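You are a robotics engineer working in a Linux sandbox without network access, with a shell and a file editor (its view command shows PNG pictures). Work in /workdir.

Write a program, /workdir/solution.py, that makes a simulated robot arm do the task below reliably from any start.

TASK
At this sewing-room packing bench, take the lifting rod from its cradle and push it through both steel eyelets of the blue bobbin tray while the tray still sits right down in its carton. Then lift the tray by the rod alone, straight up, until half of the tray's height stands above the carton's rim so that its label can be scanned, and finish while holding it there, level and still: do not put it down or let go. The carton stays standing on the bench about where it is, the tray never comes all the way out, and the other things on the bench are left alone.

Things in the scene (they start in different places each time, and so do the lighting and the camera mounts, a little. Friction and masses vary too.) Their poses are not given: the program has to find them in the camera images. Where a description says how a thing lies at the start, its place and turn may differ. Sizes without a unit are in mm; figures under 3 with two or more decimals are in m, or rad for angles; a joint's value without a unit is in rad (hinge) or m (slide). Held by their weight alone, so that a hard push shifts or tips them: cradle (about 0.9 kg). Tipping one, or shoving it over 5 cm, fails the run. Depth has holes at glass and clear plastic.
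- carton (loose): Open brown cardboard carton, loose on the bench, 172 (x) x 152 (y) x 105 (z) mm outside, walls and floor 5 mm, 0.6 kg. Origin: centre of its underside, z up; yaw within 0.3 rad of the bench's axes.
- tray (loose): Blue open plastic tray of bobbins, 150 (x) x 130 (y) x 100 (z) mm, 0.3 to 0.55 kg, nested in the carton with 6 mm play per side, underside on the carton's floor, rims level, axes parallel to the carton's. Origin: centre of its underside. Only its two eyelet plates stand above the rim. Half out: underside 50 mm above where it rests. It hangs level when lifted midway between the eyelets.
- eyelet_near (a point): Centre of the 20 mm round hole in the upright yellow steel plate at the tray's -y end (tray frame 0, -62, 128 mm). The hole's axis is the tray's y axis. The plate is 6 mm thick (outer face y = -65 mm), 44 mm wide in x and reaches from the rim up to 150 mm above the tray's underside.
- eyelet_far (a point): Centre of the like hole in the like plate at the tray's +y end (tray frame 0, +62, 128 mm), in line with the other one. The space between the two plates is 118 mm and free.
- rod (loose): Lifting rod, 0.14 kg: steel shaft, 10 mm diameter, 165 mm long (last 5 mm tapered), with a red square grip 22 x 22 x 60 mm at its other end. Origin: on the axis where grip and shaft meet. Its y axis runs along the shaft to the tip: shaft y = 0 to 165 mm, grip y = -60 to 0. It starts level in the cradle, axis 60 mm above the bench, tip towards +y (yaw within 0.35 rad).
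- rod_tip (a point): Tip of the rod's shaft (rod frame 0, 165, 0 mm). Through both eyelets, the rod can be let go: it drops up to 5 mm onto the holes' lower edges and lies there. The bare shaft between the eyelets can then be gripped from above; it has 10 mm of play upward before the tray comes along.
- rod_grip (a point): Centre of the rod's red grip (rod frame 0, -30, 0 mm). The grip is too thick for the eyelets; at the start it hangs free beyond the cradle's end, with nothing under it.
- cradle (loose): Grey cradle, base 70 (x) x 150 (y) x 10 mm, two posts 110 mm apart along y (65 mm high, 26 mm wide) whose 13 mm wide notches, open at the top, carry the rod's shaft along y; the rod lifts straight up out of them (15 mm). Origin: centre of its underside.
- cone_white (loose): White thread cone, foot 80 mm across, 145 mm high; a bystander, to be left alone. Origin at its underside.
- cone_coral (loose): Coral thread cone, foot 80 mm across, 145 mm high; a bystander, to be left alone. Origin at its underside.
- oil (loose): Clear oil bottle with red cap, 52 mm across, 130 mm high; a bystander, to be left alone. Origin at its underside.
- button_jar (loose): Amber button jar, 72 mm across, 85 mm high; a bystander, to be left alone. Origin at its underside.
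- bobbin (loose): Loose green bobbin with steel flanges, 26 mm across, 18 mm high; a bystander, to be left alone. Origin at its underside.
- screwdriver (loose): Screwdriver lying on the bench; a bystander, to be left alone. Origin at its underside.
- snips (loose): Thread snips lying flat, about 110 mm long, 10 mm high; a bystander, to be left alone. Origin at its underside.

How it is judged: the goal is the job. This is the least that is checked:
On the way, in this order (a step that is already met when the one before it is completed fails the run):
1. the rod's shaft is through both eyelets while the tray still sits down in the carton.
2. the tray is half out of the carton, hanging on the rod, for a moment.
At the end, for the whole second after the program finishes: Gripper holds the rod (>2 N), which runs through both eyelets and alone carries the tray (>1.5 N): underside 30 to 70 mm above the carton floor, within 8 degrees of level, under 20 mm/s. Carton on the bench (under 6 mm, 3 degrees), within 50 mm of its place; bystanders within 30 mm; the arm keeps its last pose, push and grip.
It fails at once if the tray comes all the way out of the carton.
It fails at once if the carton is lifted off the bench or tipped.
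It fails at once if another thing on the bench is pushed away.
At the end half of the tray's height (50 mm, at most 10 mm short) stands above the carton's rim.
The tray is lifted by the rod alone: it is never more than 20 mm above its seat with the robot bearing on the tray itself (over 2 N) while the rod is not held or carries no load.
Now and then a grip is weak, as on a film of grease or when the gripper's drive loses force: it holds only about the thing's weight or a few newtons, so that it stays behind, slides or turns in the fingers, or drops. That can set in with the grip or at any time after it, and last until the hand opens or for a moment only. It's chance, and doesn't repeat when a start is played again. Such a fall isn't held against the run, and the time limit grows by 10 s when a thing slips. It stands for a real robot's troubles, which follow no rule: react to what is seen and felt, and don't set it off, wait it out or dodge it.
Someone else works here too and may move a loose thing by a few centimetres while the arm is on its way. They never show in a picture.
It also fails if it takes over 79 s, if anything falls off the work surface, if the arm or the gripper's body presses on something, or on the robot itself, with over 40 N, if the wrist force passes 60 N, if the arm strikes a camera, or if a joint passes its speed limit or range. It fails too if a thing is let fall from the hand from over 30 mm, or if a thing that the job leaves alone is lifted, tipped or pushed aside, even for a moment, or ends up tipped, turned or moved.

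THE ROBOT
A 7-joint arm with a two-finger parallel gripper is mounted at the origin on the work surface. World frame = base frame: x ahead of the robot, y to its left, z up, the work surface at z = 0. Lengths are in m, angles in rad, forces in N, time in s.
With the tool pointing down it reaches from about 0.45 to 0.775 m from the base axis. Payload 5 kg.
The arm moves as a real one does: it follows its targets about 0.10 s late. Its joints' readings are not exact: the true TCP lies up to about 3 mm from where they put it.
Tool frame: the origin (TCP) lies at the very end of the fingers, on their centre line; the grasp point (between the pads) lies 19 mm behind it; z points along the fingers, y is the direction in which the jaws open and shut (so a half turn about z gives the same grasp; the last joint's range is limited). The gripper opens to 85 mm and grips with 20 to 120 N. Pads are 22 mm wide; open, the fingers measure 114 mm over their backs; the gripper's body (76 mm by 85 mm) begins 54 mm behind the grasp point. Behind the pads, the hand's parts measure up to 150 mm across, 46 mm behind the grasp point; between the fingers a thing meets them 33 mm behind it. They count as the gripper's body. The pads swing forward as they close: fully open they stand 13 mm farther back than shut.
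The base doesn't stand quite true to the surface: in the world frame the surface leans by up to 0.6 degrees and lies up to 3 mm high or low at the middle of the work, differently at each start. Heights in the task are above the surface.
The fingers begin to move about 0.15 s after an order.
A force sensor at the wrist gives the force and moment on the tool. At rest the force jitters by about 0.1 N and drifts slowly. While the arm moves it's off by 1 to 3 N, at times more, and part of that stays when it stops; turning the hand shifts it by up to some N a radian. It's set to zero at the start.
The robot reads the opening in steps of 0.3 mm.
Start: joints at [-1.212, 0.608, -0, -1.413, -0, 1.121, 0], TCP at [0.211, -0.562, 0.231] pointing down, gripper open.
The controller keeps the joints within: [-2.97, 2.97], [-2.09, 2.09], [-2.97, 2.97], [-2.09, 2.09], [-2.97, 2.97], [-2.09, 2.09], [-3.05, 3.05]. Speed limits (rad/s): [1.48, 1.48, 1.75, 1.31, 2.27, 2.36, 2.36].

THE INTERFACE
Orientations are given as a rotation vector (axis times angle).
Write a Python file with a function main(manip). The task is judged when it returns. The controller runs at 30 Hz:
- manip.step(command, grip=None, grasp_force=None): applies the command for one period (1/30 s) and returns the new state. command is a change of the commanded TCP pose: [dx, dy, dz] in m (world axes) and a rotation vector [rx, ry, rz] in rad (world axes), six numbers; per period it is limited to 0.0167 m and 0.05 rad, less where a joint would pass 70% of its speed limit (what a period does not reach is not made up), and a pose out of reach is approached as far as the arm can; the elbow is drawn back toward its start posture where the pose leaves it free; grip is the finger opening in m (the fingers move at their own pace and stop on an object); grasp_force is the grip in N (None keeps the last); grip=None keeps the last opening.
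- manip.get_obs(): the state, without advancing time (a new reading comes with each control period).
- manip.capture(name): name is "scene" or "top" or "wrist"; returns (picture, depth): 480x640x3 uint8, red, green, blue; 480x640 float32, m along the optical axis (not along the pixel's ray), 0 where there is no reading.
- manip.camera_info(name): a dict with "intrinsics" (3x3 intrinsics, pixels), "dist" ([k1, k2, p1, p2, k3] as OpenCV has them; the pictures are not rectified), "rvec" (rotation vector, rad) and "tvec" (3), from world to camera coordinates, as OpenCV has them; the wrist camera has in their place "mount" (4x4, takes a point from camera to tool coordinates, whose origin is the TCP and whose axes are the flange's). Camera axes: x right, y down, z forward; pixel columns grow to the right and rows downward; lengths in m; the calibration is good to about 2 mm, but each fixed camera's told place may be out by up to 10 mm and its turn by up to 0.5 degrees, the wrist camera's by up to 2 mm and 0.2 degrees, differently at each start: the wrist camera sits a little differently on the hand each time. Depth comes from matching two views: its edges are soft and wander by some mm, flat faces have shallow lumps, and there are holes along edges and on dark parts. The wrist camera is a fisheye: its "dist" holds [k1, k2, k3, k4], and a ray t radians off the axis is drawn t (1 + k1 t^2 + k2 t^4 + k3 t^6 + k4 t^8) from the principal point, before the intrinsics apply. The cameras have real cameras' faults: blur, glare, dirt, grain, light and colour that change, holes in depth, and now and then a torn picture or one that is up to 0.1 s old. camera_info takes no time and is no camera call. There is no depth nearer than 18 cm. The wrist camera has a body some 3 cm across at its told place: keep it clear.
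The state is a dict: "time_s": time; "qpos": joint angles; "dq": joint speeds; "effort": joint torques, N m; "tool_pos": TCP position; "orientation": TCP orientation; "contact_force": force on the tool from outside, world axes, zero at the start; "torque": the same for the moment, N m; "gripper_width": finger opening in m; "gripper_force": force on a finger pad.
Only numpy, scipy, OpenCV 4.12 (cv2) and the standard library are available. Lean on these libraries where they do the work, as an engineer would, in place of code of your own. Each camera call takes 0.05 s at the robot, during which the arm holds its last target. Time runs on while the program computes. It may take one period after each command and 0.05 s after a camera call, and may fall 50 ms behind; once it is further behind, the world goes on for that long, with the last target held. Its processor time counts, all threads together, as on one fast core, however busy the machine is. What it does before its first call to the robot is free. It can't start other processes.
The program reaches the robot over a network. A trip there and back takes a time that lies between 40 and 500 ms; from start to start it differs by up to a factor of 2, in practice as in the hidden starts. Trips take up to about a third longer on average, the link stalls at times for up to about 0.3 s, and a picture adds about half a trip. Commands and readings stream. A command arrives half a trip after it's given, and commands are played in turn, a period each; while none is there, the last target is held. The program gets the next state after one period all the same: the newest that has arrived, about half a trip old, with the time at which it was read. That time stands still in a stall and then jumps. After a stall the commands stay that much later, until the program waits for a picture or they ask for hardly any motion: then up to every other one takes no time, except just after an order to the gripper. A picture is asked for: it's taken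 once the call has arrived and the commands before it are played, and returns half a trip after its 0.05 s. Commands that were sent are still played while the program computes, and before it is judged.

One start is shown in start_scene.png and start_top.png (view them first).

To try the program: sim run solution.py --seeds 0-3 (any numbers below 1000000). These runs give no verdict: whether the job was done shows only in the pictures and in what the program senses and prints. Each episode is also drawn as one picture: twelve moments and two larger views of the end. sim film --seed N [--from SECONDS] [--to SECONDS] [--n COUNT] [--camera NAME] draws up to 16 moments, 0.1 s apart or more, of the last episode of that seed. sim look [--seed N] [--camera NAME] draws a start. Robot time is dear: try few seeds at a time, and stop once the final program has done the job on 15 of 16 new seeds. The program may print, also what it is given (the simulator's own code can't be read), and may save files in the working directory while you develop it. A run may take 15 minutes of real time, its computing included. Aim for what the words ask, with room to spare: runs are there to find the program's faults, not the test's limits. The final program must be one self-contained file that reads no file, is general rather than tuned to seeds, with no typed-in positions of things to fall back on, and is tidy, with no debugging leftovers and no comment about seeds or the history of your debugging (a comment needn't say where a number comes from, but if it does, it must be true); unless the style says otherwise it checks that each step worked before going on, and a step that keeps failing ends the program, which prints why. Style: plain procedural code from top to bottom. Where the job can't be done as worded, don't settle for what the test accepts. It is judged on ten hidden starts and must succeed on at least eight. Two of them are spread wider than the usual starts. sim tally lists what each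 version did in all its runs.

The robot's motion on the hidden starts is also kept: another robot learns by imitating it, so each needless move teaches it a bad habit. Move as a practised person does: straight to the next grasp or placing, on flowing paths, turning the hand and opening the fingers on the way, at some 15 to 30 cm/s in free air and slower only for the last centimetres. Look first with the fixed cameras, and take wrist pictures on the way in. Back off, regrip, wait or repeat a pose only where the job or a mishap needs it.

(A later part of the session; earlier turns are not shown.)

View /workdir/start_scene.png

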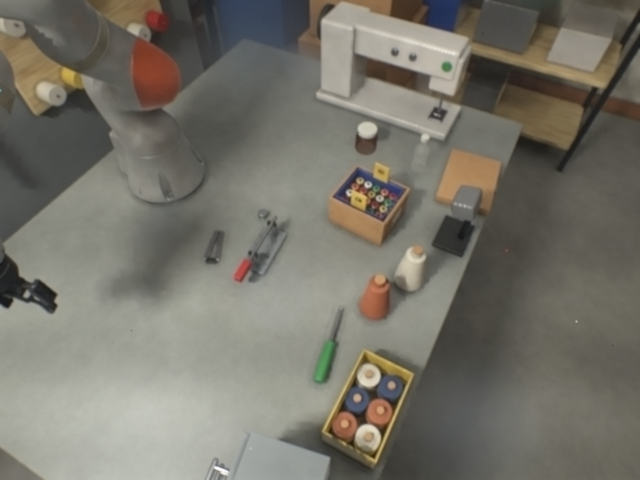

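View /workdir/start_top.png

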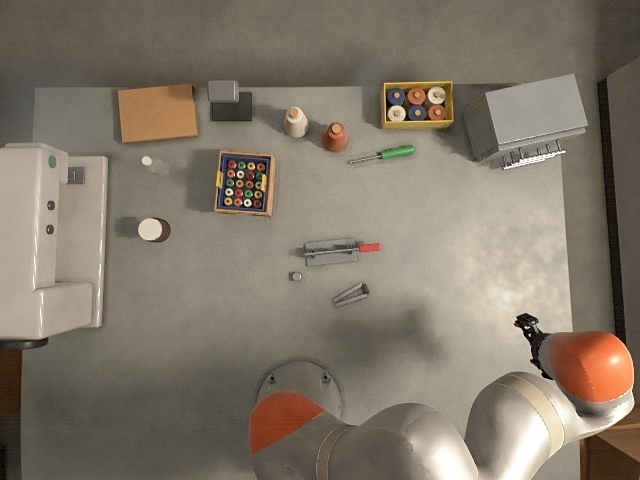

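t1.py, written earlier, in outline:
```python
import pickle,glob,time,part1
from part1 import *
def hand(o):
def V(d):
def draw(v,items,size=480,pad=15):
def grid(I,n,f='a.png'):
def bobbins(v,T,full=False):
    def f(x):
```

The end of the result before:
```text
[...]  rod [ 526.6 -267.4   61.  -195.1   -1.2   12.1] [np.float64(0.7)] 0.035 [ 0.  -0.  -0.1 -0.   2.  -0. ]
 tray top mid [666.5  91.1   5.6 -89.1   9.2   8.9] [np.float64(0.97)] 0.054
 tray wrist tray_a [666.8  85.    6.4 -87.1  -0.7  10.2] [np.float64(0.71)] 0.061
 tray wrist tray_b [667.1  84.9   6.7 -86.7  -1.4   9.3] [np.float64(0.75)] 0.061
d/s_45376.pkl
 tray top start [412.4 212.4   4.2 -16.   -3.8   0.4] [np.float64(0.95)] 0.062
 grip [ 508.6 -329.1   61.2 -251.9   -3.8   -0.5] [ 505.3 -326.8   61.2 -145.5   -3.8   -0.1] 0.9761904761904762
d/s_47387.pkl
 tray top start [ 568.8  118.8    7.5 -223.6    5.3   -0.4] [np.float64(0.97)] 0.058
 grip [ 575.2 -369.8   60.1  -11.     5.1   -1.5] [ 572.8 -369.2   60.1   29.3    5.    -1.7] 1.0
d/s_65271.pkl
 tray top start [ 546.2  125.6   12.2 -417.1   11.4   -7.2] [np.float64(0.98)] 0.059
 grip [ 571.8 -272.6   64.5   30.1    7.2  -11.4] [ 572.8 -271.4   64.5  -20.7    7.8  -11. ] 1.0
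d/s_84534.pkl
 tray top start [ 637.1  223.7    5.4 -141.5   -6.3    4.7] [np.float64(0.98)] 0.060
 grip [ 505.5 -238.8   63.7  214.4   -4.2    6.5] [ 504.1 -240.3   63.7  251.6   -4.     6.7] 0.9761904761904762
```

```bash
cd /workdir; cat > part2.py <<'E'


# ---------------------------------------------------------------- the robot

def hand_pose(obs):
    T = pose(*obs["tool_pos"])
    T[:3, :3] = Rotation.from_rotvec(np.array(obs["orientation"])).as_matrix()
    return T @ TOOL_TO_HAND


def hand_coords(T):
    """Coordinates of a hand pose, with the yaw counted from the middle of the last joint's range."""
    c = coords(T)
    middle = np.arctan2(c[Y], c[X]) - np.pi / 2
    c[YAW] = middle + (c[YAW] - middle + np.pi) % (2 * np.pi) - np.pi
    return c


def step(job, target, grip=None, force=None):
    turn = Rotation.from_matrix(target[:3, :3] @ job.hand[:3, :3].T).as_rotvec()
    job.states.append(job.manip.step(np.r_[target[:3, 3] - job.hand[:3, 3], turn], grip, force))
    job.hand = target


def hold(job, periods, grip=None, force=None):
    for _ in range(periods):
        step(job, job.hand, grip, force)
        grip = force = None


def move(job, legs, grip=None, alarm=None, blend=11):
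    """Flow through legs of (hand pose, speed), rounding the corners. False if the alarm stopped it."""
    corners = np.array([hand_coords(T) for T in [job.hand] + [leg[0] for leg in legs]])
    spans = [max(norm(d[:3]) / leg[1], norm(d[3:]) / TURN_RATE, 1e-3) for d, leg in zip(np.diff(corners, axis=0), legs)]
    times = np.r_[0, np.cumsum(spans)] * RATE
    ticks = np.arange(1 - blend // 2, np.ceil(times[-1]) + blend // 2 + 1)
    window = np.hanning(blend + 2)[1:-1]
    path = np.stack([np.interp(ticks, times, c) for c in corners.T], axis=1)
    for point in convolve1d(path, window / window.sum(), axis=0, mode="nearest"):
        step(job, pose(*point), grip)
        grip = None
        if alarm and alarm():
            return False
    return True


def close_fingers(job, thickness):
    """Grip; true if the fingers have stopped on something of about this thickness."""
    hold(job, 6, grip=0.0, force=GRIP_FORCE)
    for _ in range(2 * RATE):
        hold(job, 1)
        before, now = job.states[-4], job.states[-1]
        at_rest = now["time_s"] > before["time_s"] + 0.06 and abs(now["gripper_width"] - before["gripper_width"]) < 5e-4
        if at_rest and now["gripper_width"] < thickness + 0.004:
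            break
    return abs(job.states[-1]["gripper_width"] - thickness) < 0.004


def look(job, name, settle=0):
    """Take a picture, after some periods for the arm to catch up with its target."""
    hold(job, settle)
    picture, depth = job.manip.capture(name)
    job.states.append(job.manip.get_obs())
    hand, info = hand_pose(job.states[-1]), job.manip.camera_info(name)
    if name == "wrist":
        camera = hand @ job.wrist_fix @ TOOL_TO_HAND @ info["mount"]
    else:
        camera = pose(*info["tvec"])
        camera[:3, :3] = cv2.Rodrigues(np.array(info["rvec"]))[0]
        camera = job.top_fix @ inv(camera)
    if name not in job.rays:
        job.rays[name] = pixel_rays(info)
    view = make_view(picture, depth, info, job.rays[name], camera)
    view.hand = hand
    return view
E
cat > nom.py <<'E'
RATE=30;TURN_RATE=1.35;GRIP_FORCE=80
def main(manip):
    o=manip.get_obs()
    job=SimpleNamespace(manip=manip,states=[o],hand=hand_pose(o),rays={},wrist_fix=np.eye(4),top_fix=np.eye(4))
    P=lambda n,T:print('%.1f'%job.states[-1]['time_s'],n,(coords(T)*1e3).round(1))
    top=look(job,'top'); tray=find_tray(top,spot_carton(top)); g=on_bench(top.bench,spot_grip(top,0,tray)@pose(y=.03),.06)
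    G=pose(y=-.022,z=-.015)
    move(job,[(g@G@pose(y=-.01,z=.07),.28)],grip=.055,blend=15)
    v=look(job,'wrist',4); rod=find_rod(v,0,tray); P('rod',rod)
    g[:3,:3]=rod[:3,:3]; g,s=fit_outline(top,grip_outline,g,[X,Y],(3,2,2)); d=rod[:3,3]-g[:3,3]; job.top_fix=pose(d[0],d[1]); P('fix',job.top_fix)
    tray=on_bench(v.bench,job.top_fix@tray,SEAT)
    move(job,[(rod@G@pose(z=.035),.15),(rod@G,.1)]); print(close_fingers(job,.022))
    look(job,'wrist')
    at=lambda s:tray@pose(0,-HOLE_Y+s-SHAFT,HOLE_Z)@G
    move(job,[(pose(z=.075)@job.hand,.13),(at(-.045),.22)],blend=15)
    v=look(job,'wrist',4); top=look(job,'top'); P('tray0',tray); tray=on_bench(v.bench,find_tray(top,tray),SEAT);P('tray1',tray)
    move(job,[(at(-.02),.08),(at(-.008),.06),(at(.02),.03),(at(.113),.09),(at(.15),.03)])
    v=look(job,'wrist',3); t=find_tray(v,tray)
    if t is not None: P('err',inv(tray)@t); tray=t
    hold(job,9,grip=.045)
    mid=tray@pose(z=HOLE_Z-.005-.016)
    move(job,[(pose(z=.06)@job.hand,.18),(pose(z=.062)@mid@pose(y=-.015),.2)])
    v=look(job,'wrist',4); t=find_tray(v,tray); P('err',inv(tray)@t); tray=t
    mid=tray@pose(z=HOLE_Z-.005-.016)
    move(job,[(pose(z=.03)@mid,.15),(mid,.1)]); print(close_fingers(job,.01))
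    move(job,[(pose(z=.015)@mid,.04),(pose(z=.062)@mid,.07)],blend=15)
    look(job,'wrist',6); hold(job,30);look(job,'wrist')
E
cat > rec.py <<'E'

_main=main
def main(m):
    import pickle
    np.set_printoptions(suppress=True,linewidth=150)
    D=[];L=[]
    class W:
        get_obs=staticmethod(m.get_obs); camera_info=staticmethod(m.camera_info)
        def step(s,c,grip=None,grasp_force=None):
            if 'INJECT' in globals(): c,grip,grasp_force=INJECT(c,grip,grasp_force,L,D)
            o=m.step(c,grip,grasp_force); L.append(dict(o,cmd=c,grip=grip,npic=len(D))); return o
        def capture(s,n):
            a,d=m.capture(n); D.append(dict(n=n,im=a,dep=d,info=m.camera_info(n),o=m.get_obs())); return a,d
    k=int(abs(m.camera_info('top')['tvec'][0])*1e6); print('rec',k)
    try: _main(W())
    finally: pickle.dump((D,L),open('d/r_%d.pkl'%k,'wb'))
E
cat part1.py part2.py nom.py rec.py > dev.py; sim run dev.py --seeds 0,1,2,3,8,11
```

```text
seed 0: ran (20.19 s, 0.34 s of it while the program computed)
  peaks (forces smoothed over 0.04 s; joint_speed as a share of its limit): {'wrist_N': 6.88, 'joint_speed': 0.39}
  printed:
    rec 64756
    3.1 rod [ 421.6 -270.8   64.1 -339.4    1.6    8.1]
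    3.1 fix [-5.  -5.3  0.  -0.   0.   0. ]
    True
    7.4 tray0 [ 667.4   -1.9    8.5 -567.2   -0.2    8.3]
    7.4 tray1 [ 667.4   -1.9    9.7 -566.1    0.3    7.7]
    11.9 err [-1.9  1.   0.8 38.9 -0.6 -1.4]
    13.8 err [  1.8  -0.9   0.7 -40.1  -0.2  -0.5]
    True
seed 1: stopped at 3.31 s: the program stopped with an error, or used up its computing time (3.31 s, 0.1 s of it while the program computed)
  peaks (forces smoothed over 0.04 s; joint_speed as a share of its limit): {'wrist_N': 1.22, 'joint_speed': 0.41}
  printed:
    Traceback (most recent call last):
      File "/workdir/dev.py", line 433, in main
        try: _main(W())
             ~~~~~^^^^^
      File "/workdir/dev.py", line 400, in main
        v=look(job,'wrist',4); rod=find_rod(v,0,tray); P('rod',rod)
                                                       ~^^^^^^^^^^^
      File "/workdir/dev.py", line 396, in <lambda>
        P=lambda n,T:print('%.1f'%job.states[-1]['time_s'],n,(coords(T)*1e3).round(1))
                                                              ~~~~~~^^^
      File "/workdir/dev.py", line 43, in coords
        return np.r_[T[:3, 3], Rotation.from_matrix(T[:3, :3]).as_euler("ZXY")]
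                     ~^^^^^^^
    TypeError: 'NoneType' object is not subscriptable
    rec 37330
seed 2: ran (19.72 s, 0.37 s of it while the program computed)
  peaks (forces smoothed over 0.04 s; joint_speed as a share of its limit): {'wrist_N': 5.43, 'joint_speed': 0.42}
  printed:
    rec 78339
    3.1 rod [ 610.8 -260.5   58.   -64.9    3.6    0.7]
    3.1 fix [-9.8 -6.4  0.  -0.   0.   0. ]
    True
    7.4 tray0 [ 644.9  187.1    4.6 -242.9    3.5    1.3]
    7.4 tray1 [ 644.9  187.1    5.5 -243.3    3.4    0. ]
    11.9 err [ 1.3 -0.2  0.7 -3.8 -0.6 -0.9]
    13.7 err [-0.1 -0.1  0.4  3.6  0.3 -0.8]
    True
seed 3: ran (21.18 s, 0.33 s of it while the program computed)
  peaks (forces smoothed over 0.04 s; joint_speed as a share of its limit): {'wrist_N': 6.24, 'joint_speed': 0.44}
  printed:
    rec 62433
    3.3 rod [ 568.4 -349.3   58.3   23.1   -1.1   -4.1]
    3.3 fix [-1.6  5.6  0.  -0.   0.   0. ]
    True
    8.4 tray0 [483.7 190.5   2.4  87.7  -1.3  -4. ]
    8.4 tray1 [483.7 190.5   3.3  87.8  -1.6  -6. ]
    12.9 err [ 2.  -0.6  0.6 -4.9 -1.  -0.6]
    14.8 err [-0.   0.2  0.5 -0.8  0.7 -0.8]
    True
seed 8: ran (21.03 s, 0.33 s of it while the program computed)
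  peaks (forces smoothed over 0.04 s; joint_speed as a share of its limit): {'wrist_N': 6.33, 'joint_speed': 0.43}
  printed:
    rec 95096
    3.2 rod [ 501.7 -395.3   62.1 -257.7   -5.3    5.1]
    3.2 fix [-1.9  2.2  0.  -0.   0.   0. ]
    True
    8.4 tray0 [569.8 224.    4.3  75.   -3.3   6.6]
    8.4 tray1 [569.7 224.    5.6  76.3  -4.4   4.3]
    13.0 err [ 1.4  0.5  0.8  1.6 -0.6 -1. ]
    14.9 err [ 0.1  0.   0.6 -1.6  0.2 -0.6]
    True
seed 11: ran (20.61 s, 0.32 s of it while the program computed)
  peaks (forces smoothed over 0.04 s; joint_speed as a share of its limit): {'wrist_N': 6.1, 'joint_speed': 0.44}
  printed:
    rec 45376
    2.9 rod [ 517.1 -330.3   57.8 -218.    -6.3   -3.7]
    2.9 fix [ 9.1 -4.1  0.  -0.   0.   0. ]
    True
    8.1 tray0 [421.5 208.3  -1.1 -16.   -6.9  -2.3]
    8.1 tray1 [421.7 208.5   0.1 -18.   -6.5  -4.1]
    12.5 err [ 5.8  3.7  0.7  0.4 -0.3 -1.1]
    14.4 err [ 0.3 -0.7  0.4  0.4  0.2 -0.5]
    True
seed 0 drawn, picture: /workdir/pics/film_17_0.png
seed 1 drawn, picture: /workdir/pics/film_17_1.png
seed 2 drawn, picture: /workdir/pics/film_17_2.png
seed 3 drawn, picture: /workdir/pics/film_17_3.png
seed 8 drawn, picture: /workdir/pics/film_17_8.png
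seed 11 drawn, picture: /workdir/pics/film_17_11.png
6 run
```

```bash
cd /workdir; python3 -c "
from t1 import *
I=[]
for k in 64756,78339,62433,95096,45376:
  D,L=pickle.load(open('d/r_%d.pkl'%k,'rb'))
  for i in 3,4,5,6,7:
    a=D[i]['im'][...,::-1]
    if i==4: a=a[130:295,170:390]
    I.append(cv2.resize(a,(400,300),interpolation=cv2.INTER_AREA if i!=4 else 2))
D,L=pickle.load(open('d/r_37330.pkl','rb'))
I+=[cv2.resize(d['im'][...,::-1],(400,300)) for d in D]
grid(I,5)
D,L=pickle.load(open('d/r_45376.pkl','rb'))
np.set_printoptions(precision=1)
for o in L[100::5]:
  H=hand(o);R=H[:3,:3]; print('%.2f'%o['time_s'],o['npic'],o['tool_pos']*1e3,o['contact_force']@R,o['torque']@R*100,'%.1f %.0f'%(o['gripper_width']*1e3,o['gripper_force']))
"
```

View /workdir/a.png

View /workdir/pics/film_17_11.png

```text
3.72 2 [ 512.  -352.    71.1] [0.5 3.  0. ] [ 1.1  0.4 -1.9] 55.0 0
4.03 2 [ 512.3 -351.7   52.3] [0.4 2.8 0.6] [ 0.5  1.1 -2.2] 55.0 0
4.18 2 [ 512.4 -351.9   45.8] [ 0.2  2.5 -0.9] [ 0.3 -0.1 -1.1] 55.0 0
4.36 2 [ 512.3 -351.9   43. ] [ 0.8  2.5 -0.1] [-0.6  1.1 -1.9] 55.0 0
4.53 2 [ 512.4 -351.9   43. ] [0.6 2.5 0.1] [-0.5  1.3 -1.3] 38.0 0
4.70 2 [ 512.5 -351.9   43.1] [0.4 2.6 2.8] [15.4  6.1  1.2] 20.7 80
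5.26 3 [ 512.5 -351.8   43.1] [0.7 3.1 3. ] [25.4 -1.1 -2.3] 20.7 80
5.43 3 [ 512.4 -351.9   43.4] [ 0.8  2.6 -0.1] [ 2.1 -4.4 -3. ] 20.7 80
5.59 3 [ 512.2 -351.8   48.1] [ 0.3  2.2 -2.4] [-10.6   0.7  -1.6] 20.7 79
5.76 3 [ 512.3 -351.9   64.1] [ 0.6  1.7 -1.7] [-11.4  -0.1  -1.4] 20.7 79
5.92 3 [ 512.3 -351.9   85.4] [ 1.   2.8 -1.5] [-11.4   1.2  -1.4] 20.7 80
6.09 3 [ 511.3 -349.2  105.3] [ 1.2  1.1 -0. ] [-18.4  -4.   -1.7] 20.7 80
6.26 3 [ 505.2 -331.9  115.8] [ 1.6  1.2 -0.8] [-17.5  -4.2  -1.1] 20.7 79
6.42 3 [ 493.9 -300.1  117.2] [ 0.7  2.4 -2.1] [-11.2  -0.9  -2.9] 20.7 79
6.58 3 [ 482.2 -267.4  116.7] [ 0.5  2.9 -1.2] [-11.7   1.   -2.7] 20.7 79
6.76 3 [ 469.2 -231.2  116.2] [ 0.9  3.2 -1.3] [-11.6   0.8  -3.2] 20.7 79
6.93 3 [ 456.2 -194.9  115.6] [ 1.7  2.1 -0.8] [-10.3   1.2  -1.3] 20.7 79
7.09 3 [ 444.4 -162.1  115.1] [ 0.5  2.3 -1. ] [-10.7  -0.3  -0.7] 20.7 79
7.26 3 [ 432.1 -127.7  114.6] [ 1.   3.2 -1.3] [-9.8  0.6 -0.1] 20.7 79
7.42 3 [421.5 -98.4 114.1] [-0.2  3.9 -1.6] [-0.5  4.3 -1.9] 20.7 79
7.59 3 [417.  -86.2 113.9] [ 0.4  3.4 -1.3] [-3.8  1.3 -1.9] 20.7 79
8.24 5 [416.5 -84.9 113.9] [ 0.9  2.4 -1.3] [-11.3   0.4  -0.2] 20.7 79
8.41 5 [416.5 -84.1 114. ] [ 0.9  1.8 -1.3] [-14.9   0.3  -2.8] 20.7 79
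8.57 5 [416.5 -76.4 114.2] [ 0.7  1.7 -1.6] [-14.6  -0.2  -0.3] 20.7 79
8.74 5 [416.4 -63.8 114.7] [ 0.7  2.8 -1.3] [-8.   0.5 -0.9] 20.7 79
8.91 5 [416.5 -52.8 114.8] [ 0.8  2.5 -1.2] [-8.4  0.7 -3. ] 20.7 79
9.07 5 [416.6 -45.4 114.8] [ 0.8  2.5 -1.3] [-8.5  1.  -1.3] 20.7 79
9.23 5 [416.7 -40.4 114.7] [ 1.   2.2 -1.2] [-11.3  -0.3  -0.4] 20.7 79
9.41 5 [416.8 -35.2 114.7] [ 1.6  2.  -1.4] [-24.9 -15.2 -15.9] 20.7 80
9.57 5 [417.  -30.5 114.7] [ 1.9  2.  -1.3] [-15.  -21.  -21.2] 20.7 80
9.74 5 [417.1 -25.4 114.7] [ 1.7  2.5 -1.3] [-14.  -20.2 -20.6] 20.7 80
9.90 5 [417.2 -19.4 114.6] [ 1.5  1.4 -1.2] [-16.5 -18.5 -16.8] 20.7 80
10.07 5 [417.4  -6.6 114.5] [ 2.   2.2 -0.9] [-14.9 -18.6 -17. ] 20.7 80
10.24 5 [417.7   8.3 114.4] [ 2.2  2.4 -1.4] [-12.7 -17.3 -14.2] 20.7 80
10.41 5 [418.   23.3 114.3] [ 1.7  2.3 -1.2] [-15.  -18.4 -14.2] 20.7 80
10.57 5 [418.2  37.6 114.3] [ 2.2  2.4 -1.5] [-15.5 -19.4 -13.1] 20.7 80
10.74 5 [418.5  53.3 114.1] [ 2.   2.2 -1.6] [-15.2 -19.2 -11.3] 20.7 80
10.91 5 [418.8  67.5 114.1] [ 1.6  3.1 -1.6] [-11.  -21.5 -10.2] 20.7 80
11.07 5 [418.9  76.3 114. ] [ 1.8  2.3 -1.1] [-11.8 -21.2  -9.6] 20.7 80
11.25 5 [419.   81.8 114. ] [ 1.8  2.  -1.4] [-15.4 -18.1  -9.9] 20.7 80
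11.41 5 [419.   86.6 113.9] [ 1.6  2.3 -1.2] [-14.3 -18.4  -8.6] 20.7 80
11.57 5 [419.2  91.5 113.9] [ 2.   2.1 -1.5] [-14.6 -23.9 -21.6] 20.7 80
11.74 5 [419.3  96.5 113.9] [ 2.4  2.2 -1.4] [-15.1 -19.6 -19. ] 20.7 80
11.91 5 [419.4 101.6 113.9] [ 1.6  2.2 -1.1] [-16.  -21.3 -19.5] 20.7 80
12.07 5 [419.4 106.2 113.8] [ 1.9  2.5 -1.3] [-14.5 -19.5 -19.7] 20.7 80
12.25 5 [419.5 109.7 113.8] [ 2.   2.4 -1.3] [-13.9 -22.5 -20.8] 20.7 80
12.70 6 [419.5 110.2 113.8] [ 1.7  2.5 -1.2] [ -7.5 -15.8 -14.3] 20.7 80
12.85 6 [419.5 110.2 113.8] [ 0.8  2.4 -0. ] [-0.3 -0.7 -1.6] 23.2 0
13.03 6 [419.4 110.2 113.8] [0.9 2.4 0.1] [-0.6 -0.7 -2.7] 44.8 0
13.11 6 [419.4 110.1 114.2] [ 0.8  2.4 -0.5] [ 0.4  1.6 -0.4] 45.1 0
13.36 6 [419.3 110.2 125. ] [ 0.9  2.8 -2.7] [-0.6  2.9 -2.1] 45.1 0
13.53 6 [419.5 110.7 151.2] [0.5 1.3 1. ] [-5.   0.9 -1.4] 45.1 0
13.69 6 [420.6 121.1 169.7] [0.6 0.7 1.8] [-9.3 -0.2 -1.3] 45.1 0
13.87 6 [423.1 152.  171.9] [1.2 2.4 0.3] [-0.4 -0.8 -1.9] 45.1 0
14.03 6 [425.5 181.6 170.6] [1.  4.3 0.3] [ 6.1  0.4 -3. ] 45.1 0
14.57 7 [426.8 197.8 169.9] [0.8 2.5 0.3] [ 0.9  0.5 -2.2] 45.1 0
14.73 7 [426.8 197.9 169.7] [0.7 2.5 0.5] [-0.8  0.5 -1.4] 45.1 0
14.90 7 [427.  201.1 162.6] [0.8 2.8 1.3] [-3.   0.8 -1. ] 45.1 0
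15.07 7 [427.2 208.6 144.1] [ 0.6  3.2 -0. ] [ 2.1  2.  -2.9] 45.1 0
15.23 7 [427.2 211.9 125.5] [ 0.6  2.8 -0.3] [ 1.6  1.1 -1.1] 45.1 0
15.40 7 [427.2 212.  111.9] [ 0.7  2.5 -0.9] [-1.   0.6 -2.3] 45.1 0
15.57 7 [427.2 212.  108.3] [0.8 2.5 0.1] [-1.2  1.9 -1.9] 45.1 0
15.73 7 [427.2 212.1 108.2] [0.8 2.5 0.2] [ 0.3 -0.2 -2.3] 31.8 0
15.90 7 [427.3 212.1 108.2] [0.2 2.1 5.5] [-7.4 14.  -1.9] 7.4 70
16.07 7 [427.3 212.1 108.3] [0.4 2.2 3.5] [-5.8 10.4 -0. ] 7.1 78
16.23 7 [427.3 212.1 108.3] [0.5 2.4 2.9] [-4.   8.8  0. ] 7.1 78
16.41 7 [427.2 212.  109.3] [ 0.9  2.7 -1.6] [ 2.  -1.4  0.1] 7.1 78
16.57 7 [427.2 212.  113.5] [ 0.9  2.4 -1.5] [ 3.4 -0.3  0.2] 7.1 78
16.73 7 [427.1 212.  120.2] [ 0.5  2.4 -6. ] [-0.9  2.6 -1.3] 7.1 78
16.91 7 [427.1 212.  129.9] [ 1.   2.8 -5.8] [ 0.2 -0.1 -2. ] 7.1 78
17.07 7 [427.1 212.  141.2] [ 0.7  2.3 -6.1] [ 2.7  2.1 -0.5] 7.1 78
17.23 7 [427.1 212.  152.3] [ 0.7  2.4 -5.8] [ 1.4  2.4 -2.1] 7.1 78
17.40 7 [427.1 212.  163.1] [ 0.7  2.4 -5.2] [ 1.   2.5 -2. ] 7.1 78
17.57 7 [427.2 212.  169. ] [ 1.1  2.5 -5.2] [ 0.6  0.3 -1.6] 7.1 78
17.73 7 [427.1 212.  170. ] [ 1.   2.4 -5.8] [ 1.2 -0.8 -1.4] 7.1 78
18.12 8 [427.1 212.  170. ] [ 1.   2.5 -5.8] [ 2.6  0.8 -2.5] 7.1 78
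18.28 8 [427.1 212.  170. ] [ 1.1  2.5 -5.9] [0.6 0.  1.1] 7.1 78
18.45 8 [427.1 212.  170. ] [ 1.   2.5 -6. ] [ 1.2  2.3 -1.8] 7.1 78
18.54 8 [427.1 212.  170. ] [ 1.1  2.4 -5.8] [ 1.2 -0.6 -1.6] 7.1 78
18.78 8 [427.1 212.  170. ] [ 1.   2.6 -5.8] [ 1.6 -0.4 -1.2] 7.1 78
18.95 8 [427.1 212.  170. ] [ 1.2  2.5 -5.9] [ 2.3  0.2 -1.6] 7.1 78
```

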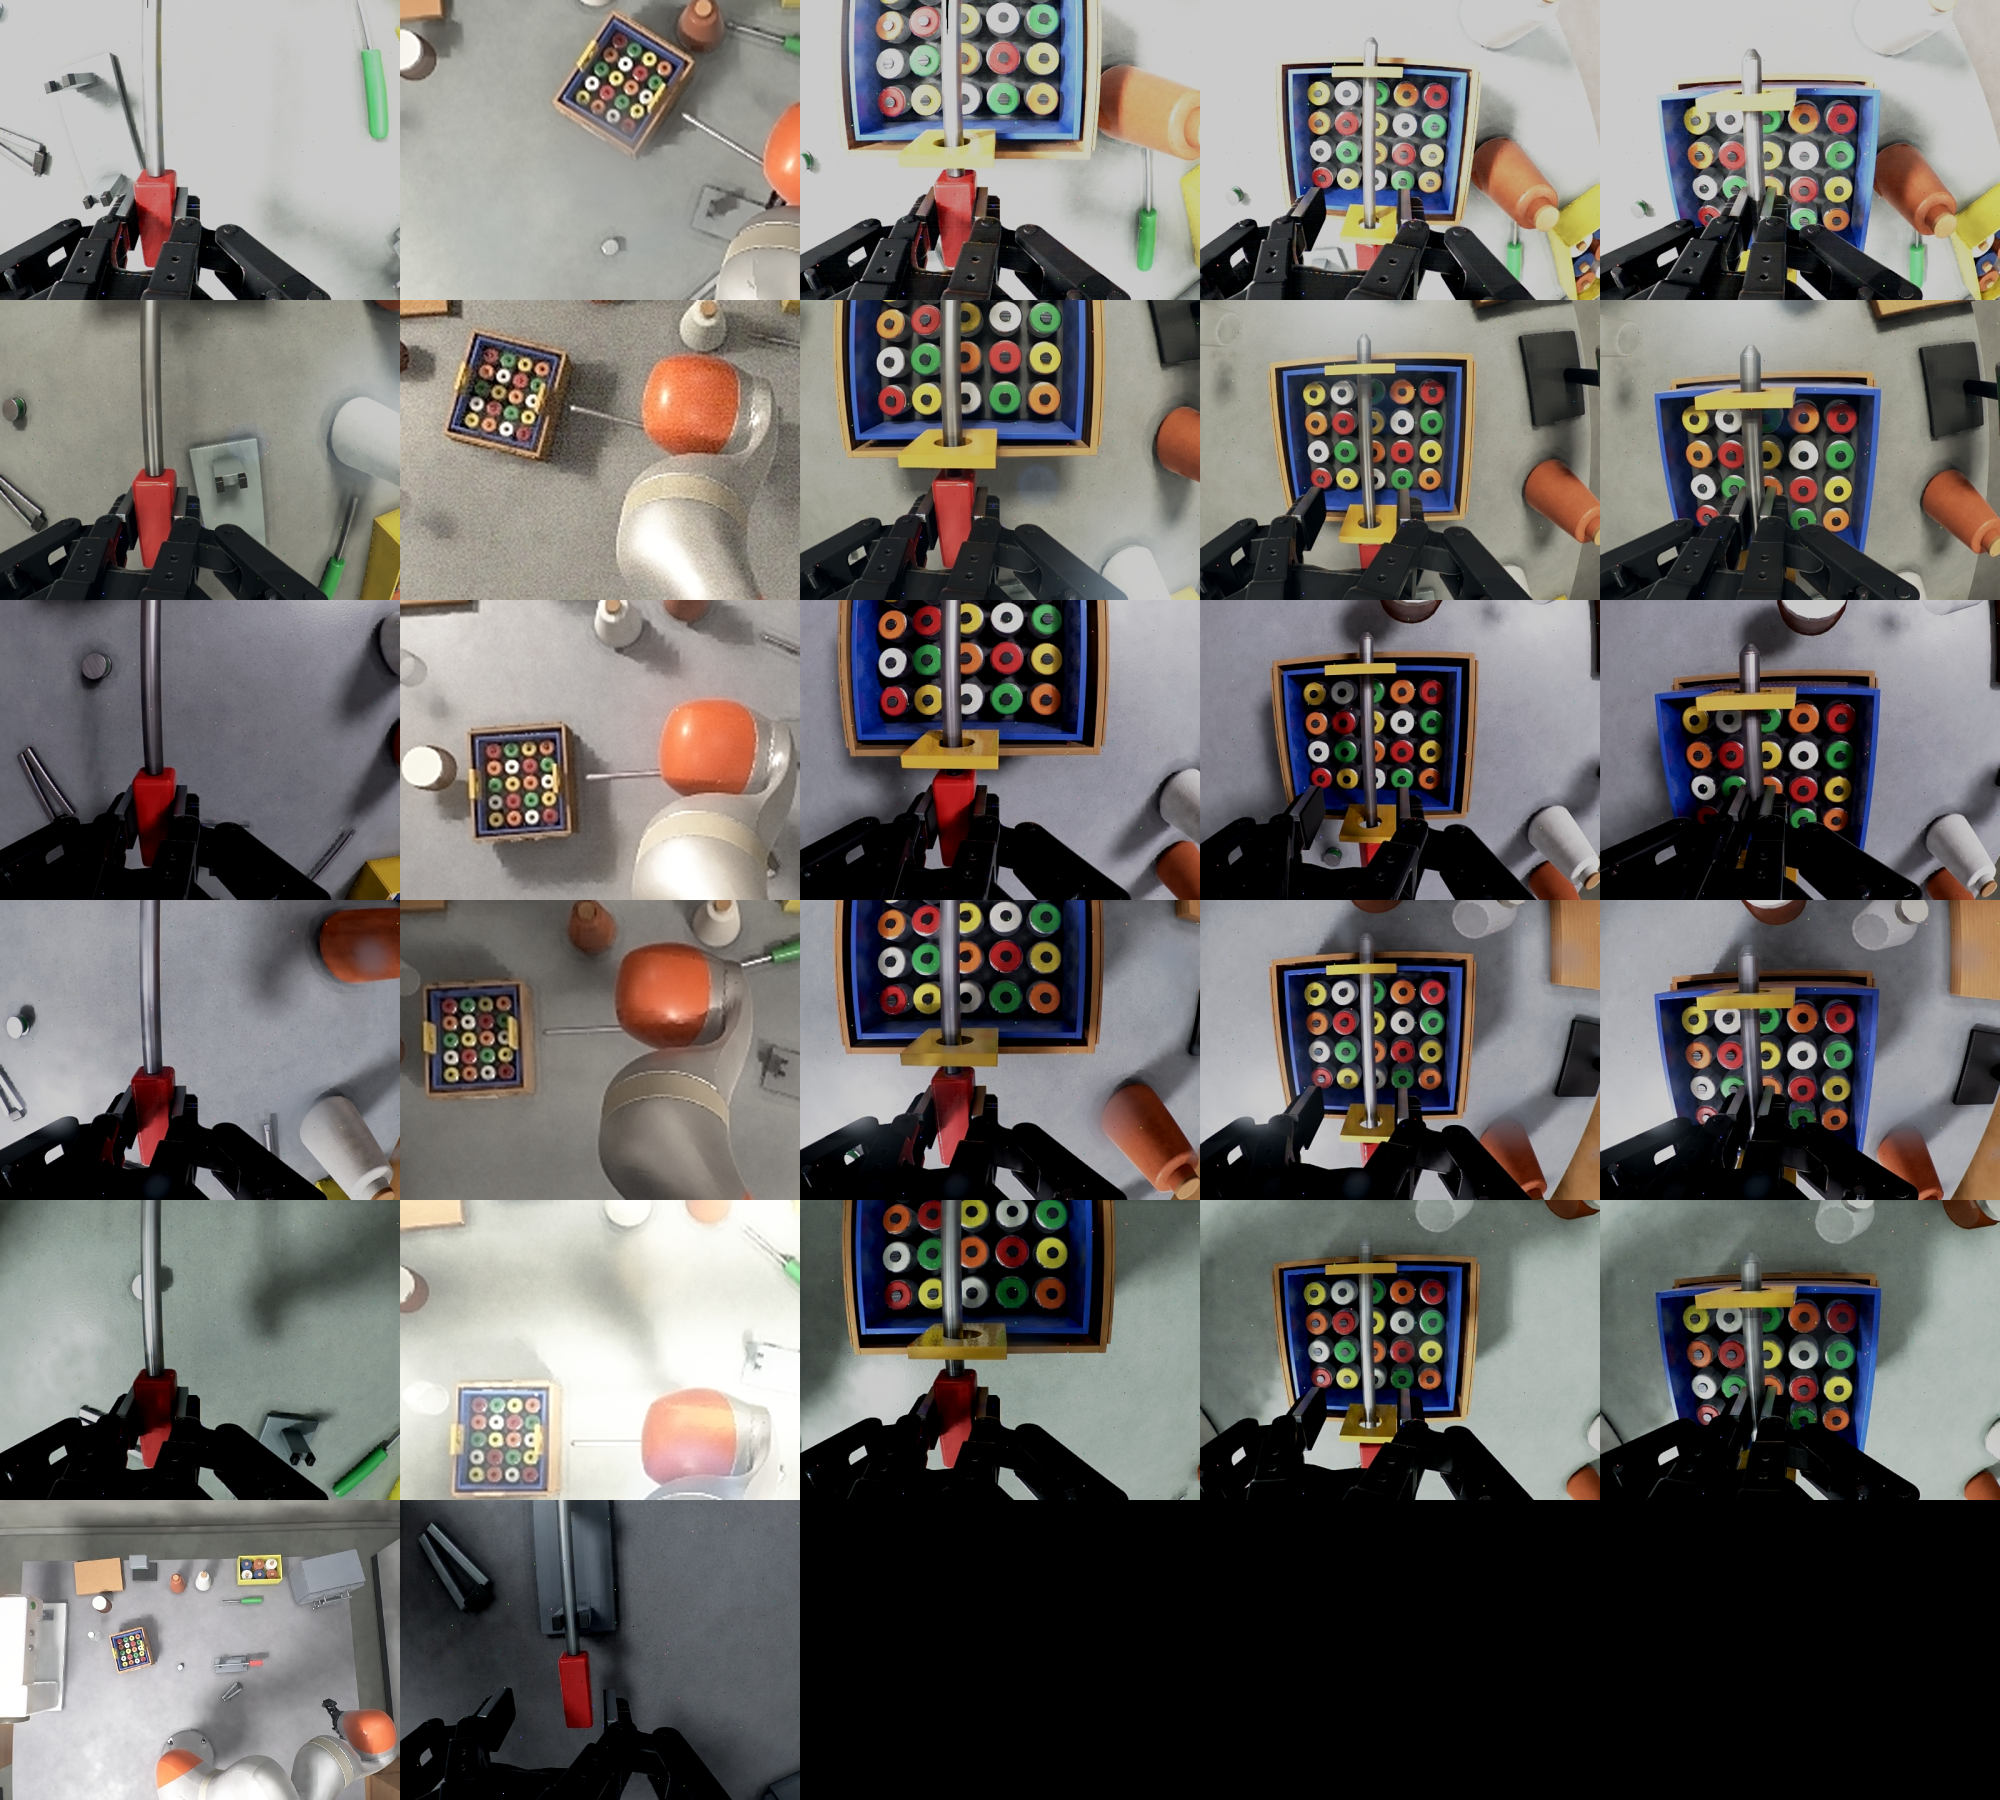

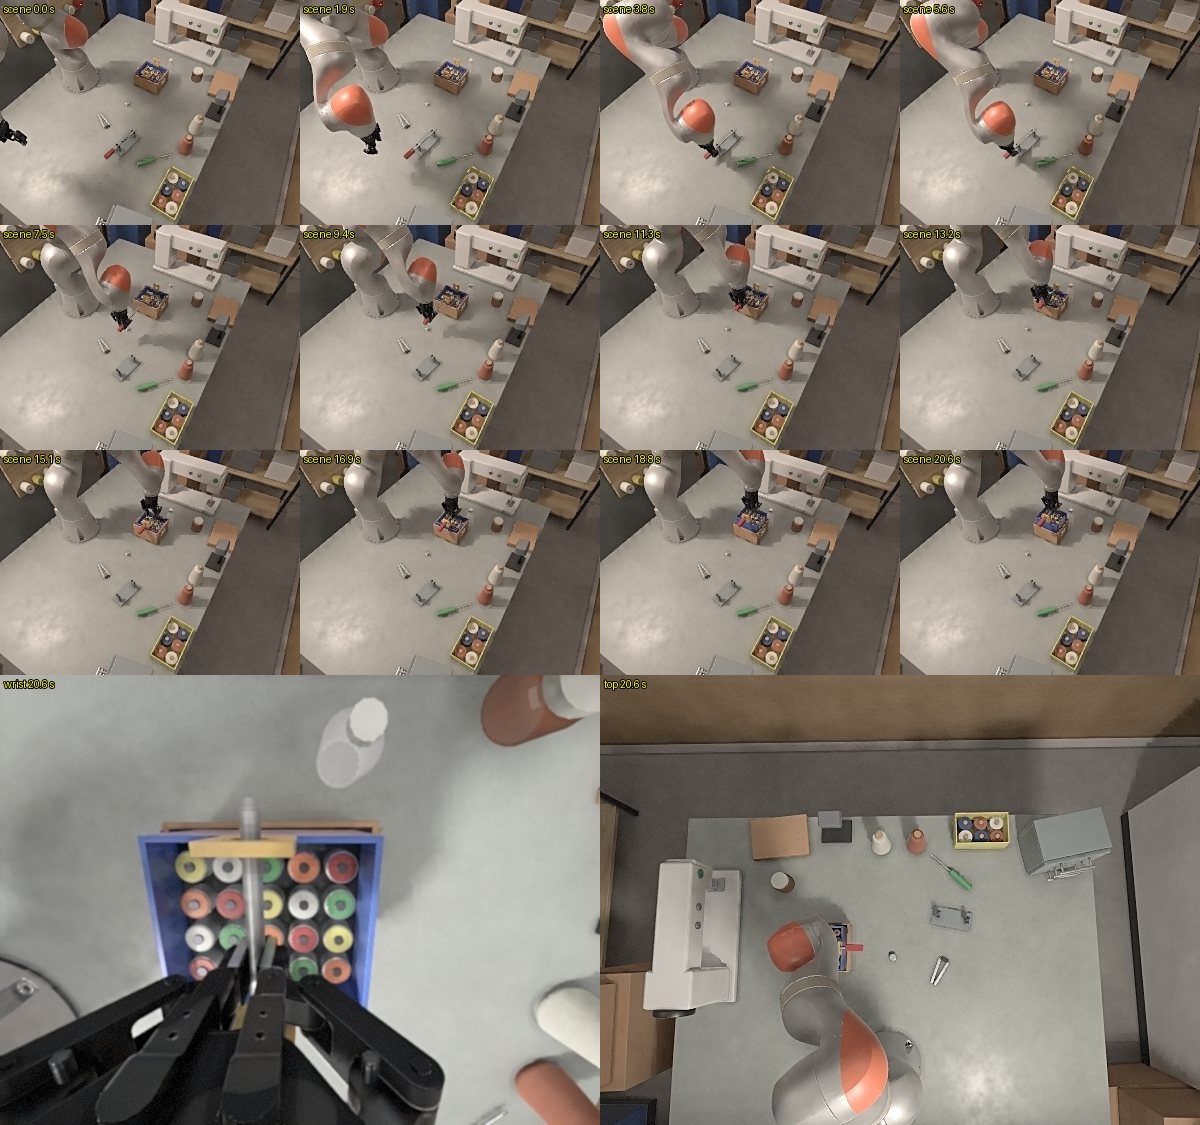

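```bash
cd /workdir; cat > t2.py <<'E'
from t1 import *
I=[]
held=pose(y=.022,z=.015)
for k in 64756,78339,62433,95096,45376:
  D,L=pickle.load(open('d/r_%d.pkl'%k,'rb')); W=[V(d) for d in D]; print(k)
  T=find_tray(W[4],spot_carton(W[0])); U=find_tray(W[6],T)
  for i in 2,3,5:
    r,s=fo(W[i],rod_outline,W[i].hand@held,[X,Y,YAW],(12,8,4,3)); print(' held',coords(inv(W[i].hand)@r)*1e3,round(s,2),end='')
    if i==2: ref=inv(W[i].hand)@r
    r2,s=fo(W[i],rod_outline,W[i].hand@ref,[Y,Z,PITCH],(6,4,3)); print(coords(inv(W[i].hand@ref)@r2)*1e3,round(s,2))
    if i==3: I.append(draw(W[i],[(rod_outline,r)],400))
  c=fo(W[7],tray_outline,pose(z=.052)@U,[X,Y,Z,YAW,PITCH,ROLL],(10,6,4,3));print(' lifted',coords(inv(U)@c[0])*1e3,c[1])
  for i in 7,8:
    c=fo(W[i],lambda e:tray_outline(e)+bobbins_outline(e),pose(z=.052)@U,[X,Y,Z,YAW,PITCH,ROLL],(10,6,4,3));print(' lifted',coords(inv(U)@c[0])*1e3,c[1])
  v=W[4]; rod=T@inv(U)@v.hand@ref
  gy,gx=np.mgrid[0:400,-200:200]*.00025
  px=np.float32(project(v,apply(rod,np.dstack([gx,.18-gy,0*gx]))))
  im=cv2.remap(v.im[...,::-1].copy(),px,None,2); p=sample(v.channels['bright'],px)[80:330].mean(0); p=(p-p.min())/np.ptp(p)
  cv2.polylines(im,[np.int32(np.c_[np.arange(400),390-200*p])],False,(0,0,255))
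  for x in 180,220: im[::6,x]=(0,255,0)
  im[60,::6]=(0,255,0);I.append(im)
D,L=pickle.load(open('d/r_37330.pkl','rb')); v=V(D[1]); g=spot_grip(v,0,T); print(coords(g)*1e3); r=trace_shaft(v,g); print(r)
I=I[::2]+I[1::2]
I.append(cv2.resize(cv2.applyColorMap(np.uint8(np.clip((v.depth-.15)/.2,0,1)*255),20),(400,400)))
if r is not None:
  r,s=fo(v,rod_outline,r,[X,Y,YAW],(8,5,3));print(s);I.append(draw(v,[(rod_outline,r)],400))
grid(I,5)
E
python3 t2.py
```

View /workdir/a.png

```text
64756
 held [ 1.  20.3 15.   7.7  0.   0. ] 0.59[ 0.   0.  -0.6  0.   7.1 -0. ] 0.68
 held [ 0.9 19.7 15.   4.6  0.   0. ] 0.59[-0.  -0.3 -0.7  0.  -0.1 -0. ] 0.58
 held [ 1.  19.8 15.   8.6  0.   0. ] 0.39[-0.  -0.  -0.1  0.  24.8 -0. ] 0.47
 lifted [  1.3   1.1  50.    0.1  15.7 -12.5] 0.5641025641025641
 lifted [  1.1   0.3  50.    0.4   8.5 -10.5] 0.47126436781609193
 lifted [ 0.7  0.3 50.1  0.6  8.  -6. ] 0.4666666666666667
78339
 held [ 0.2 20.6 15.  -0.   0.   0. ] 0.6[-0.   0.2 -0.6  0.  10.8 -0. ] 0.61
 held [ 0.2 20.8 15.  -1.1  0.   0. ] 0.73[ 0.   0.3 -0.7 -0.   4.5 -0. ] 0.72
 held [ 0.4 21.4 15.   3.   0.   0. ] 0.37[ 0.   0.4 -1.  -0.   9.9  0. ] 0.37
 lifted [  1.3   1.5  52.4  -3.1   7.4 -15.6] 0.634020618556701
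 lifted [  1.1   1.8  52.2  -3.   10.  -12.4] 0.5310344827586206
 lifted [  0.8   1.8  52.2  -3.2   9.8 -10.8] 0.5310344827586206
62433
 held [ 0.3 21.4 15.   2.   0.  -0. ] 0.62[-0.   0.  -0.2  0.   1.5 -0. ] 0.59
 held [ 0.3 21.9 15.   0.2  0.   0. ] 0.7[ 0.   0.5 -0.1 -0.  -7.9  0. ] 0.71
 held [ 0.2 21.5 15.  -1.2  0.   0. ] 0.49[ 0.   0.3  0.1 -0.  -7.8  0. ] 0.5
 lifted [-0.   1.5 51.   0.3 12.7  6.8] 0.6
 lifted [ 0.   0.6 51.1 -0.5  3.3  6.1] 0.5172413793103449
 lifted [ 0.   0.6 51.1 -0.6  3.8  5.9] 0.5287356321839081
95096
 held [-0.4 22.1 15.  -2.7  0.   0. ] 0.62[ 0.   0.  -0.5  0.   9.4 -0. ] 0.67
 held [-0.4 21.8 15.  -3.   0.  -0. ] 0.73[ 0.  -0.2 -0.5 -0.   4.1 -0. ] 0.74
 held [-0.2 22.5 15.   0.7  0.  -0. ] 0.45[ 0.   0.1 -0.6  0.  12.  -0. ] 0.43
 lifted [-1.3  0.8 50.7 -0.9  8.7  6. ] 0.5897435897435898
 lifted [-1.3  0.4 50.8 -1.   5.9  4.8] 0.5080459770114942
 lifted [-0.5  0.5 50.9 -0.2  6.9 -2.5] 0.5149425287356322
45376
 held [ 0.5 20.5 15.   2.8  0.   0. ] 0.63[ 0.  -0.1 -0.6  0.   9.3 -0. ] 0.67
 held [ 0.6 20.5 15.   2.6  0.  -0. ] 0.66[-0.   0.  -0.5 -0.   4.   0. ] 0.71
 held [ 0.7 20.6 15.   2.9  0.  -0. ] 0.46[ 0.  -0.3 -1.1  0.   1.9  0. ] 0.44
 lifted [  2.1   0.4  51.9  -4.   -1.2 -21.3] 0.5897435897435898
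 lifted [  2.1   0.5  51.9  -3.9   0.6 -21.5] 0.5126436781609195
 lifted [  1.8   0.6  52.   -4.2   0.9 -19.3] 0.5310344827586206
[ 419.4 -322.4   62.3   39.2    0.     0. ]
[[ 1.   0.   0.   0.4]
 [-0.   1.   0.1 -0.3]
 [ 0.  -0.1  1.   0.1]
 [ 0.   0.   0.   1. ]]
0.2413793103448276
```

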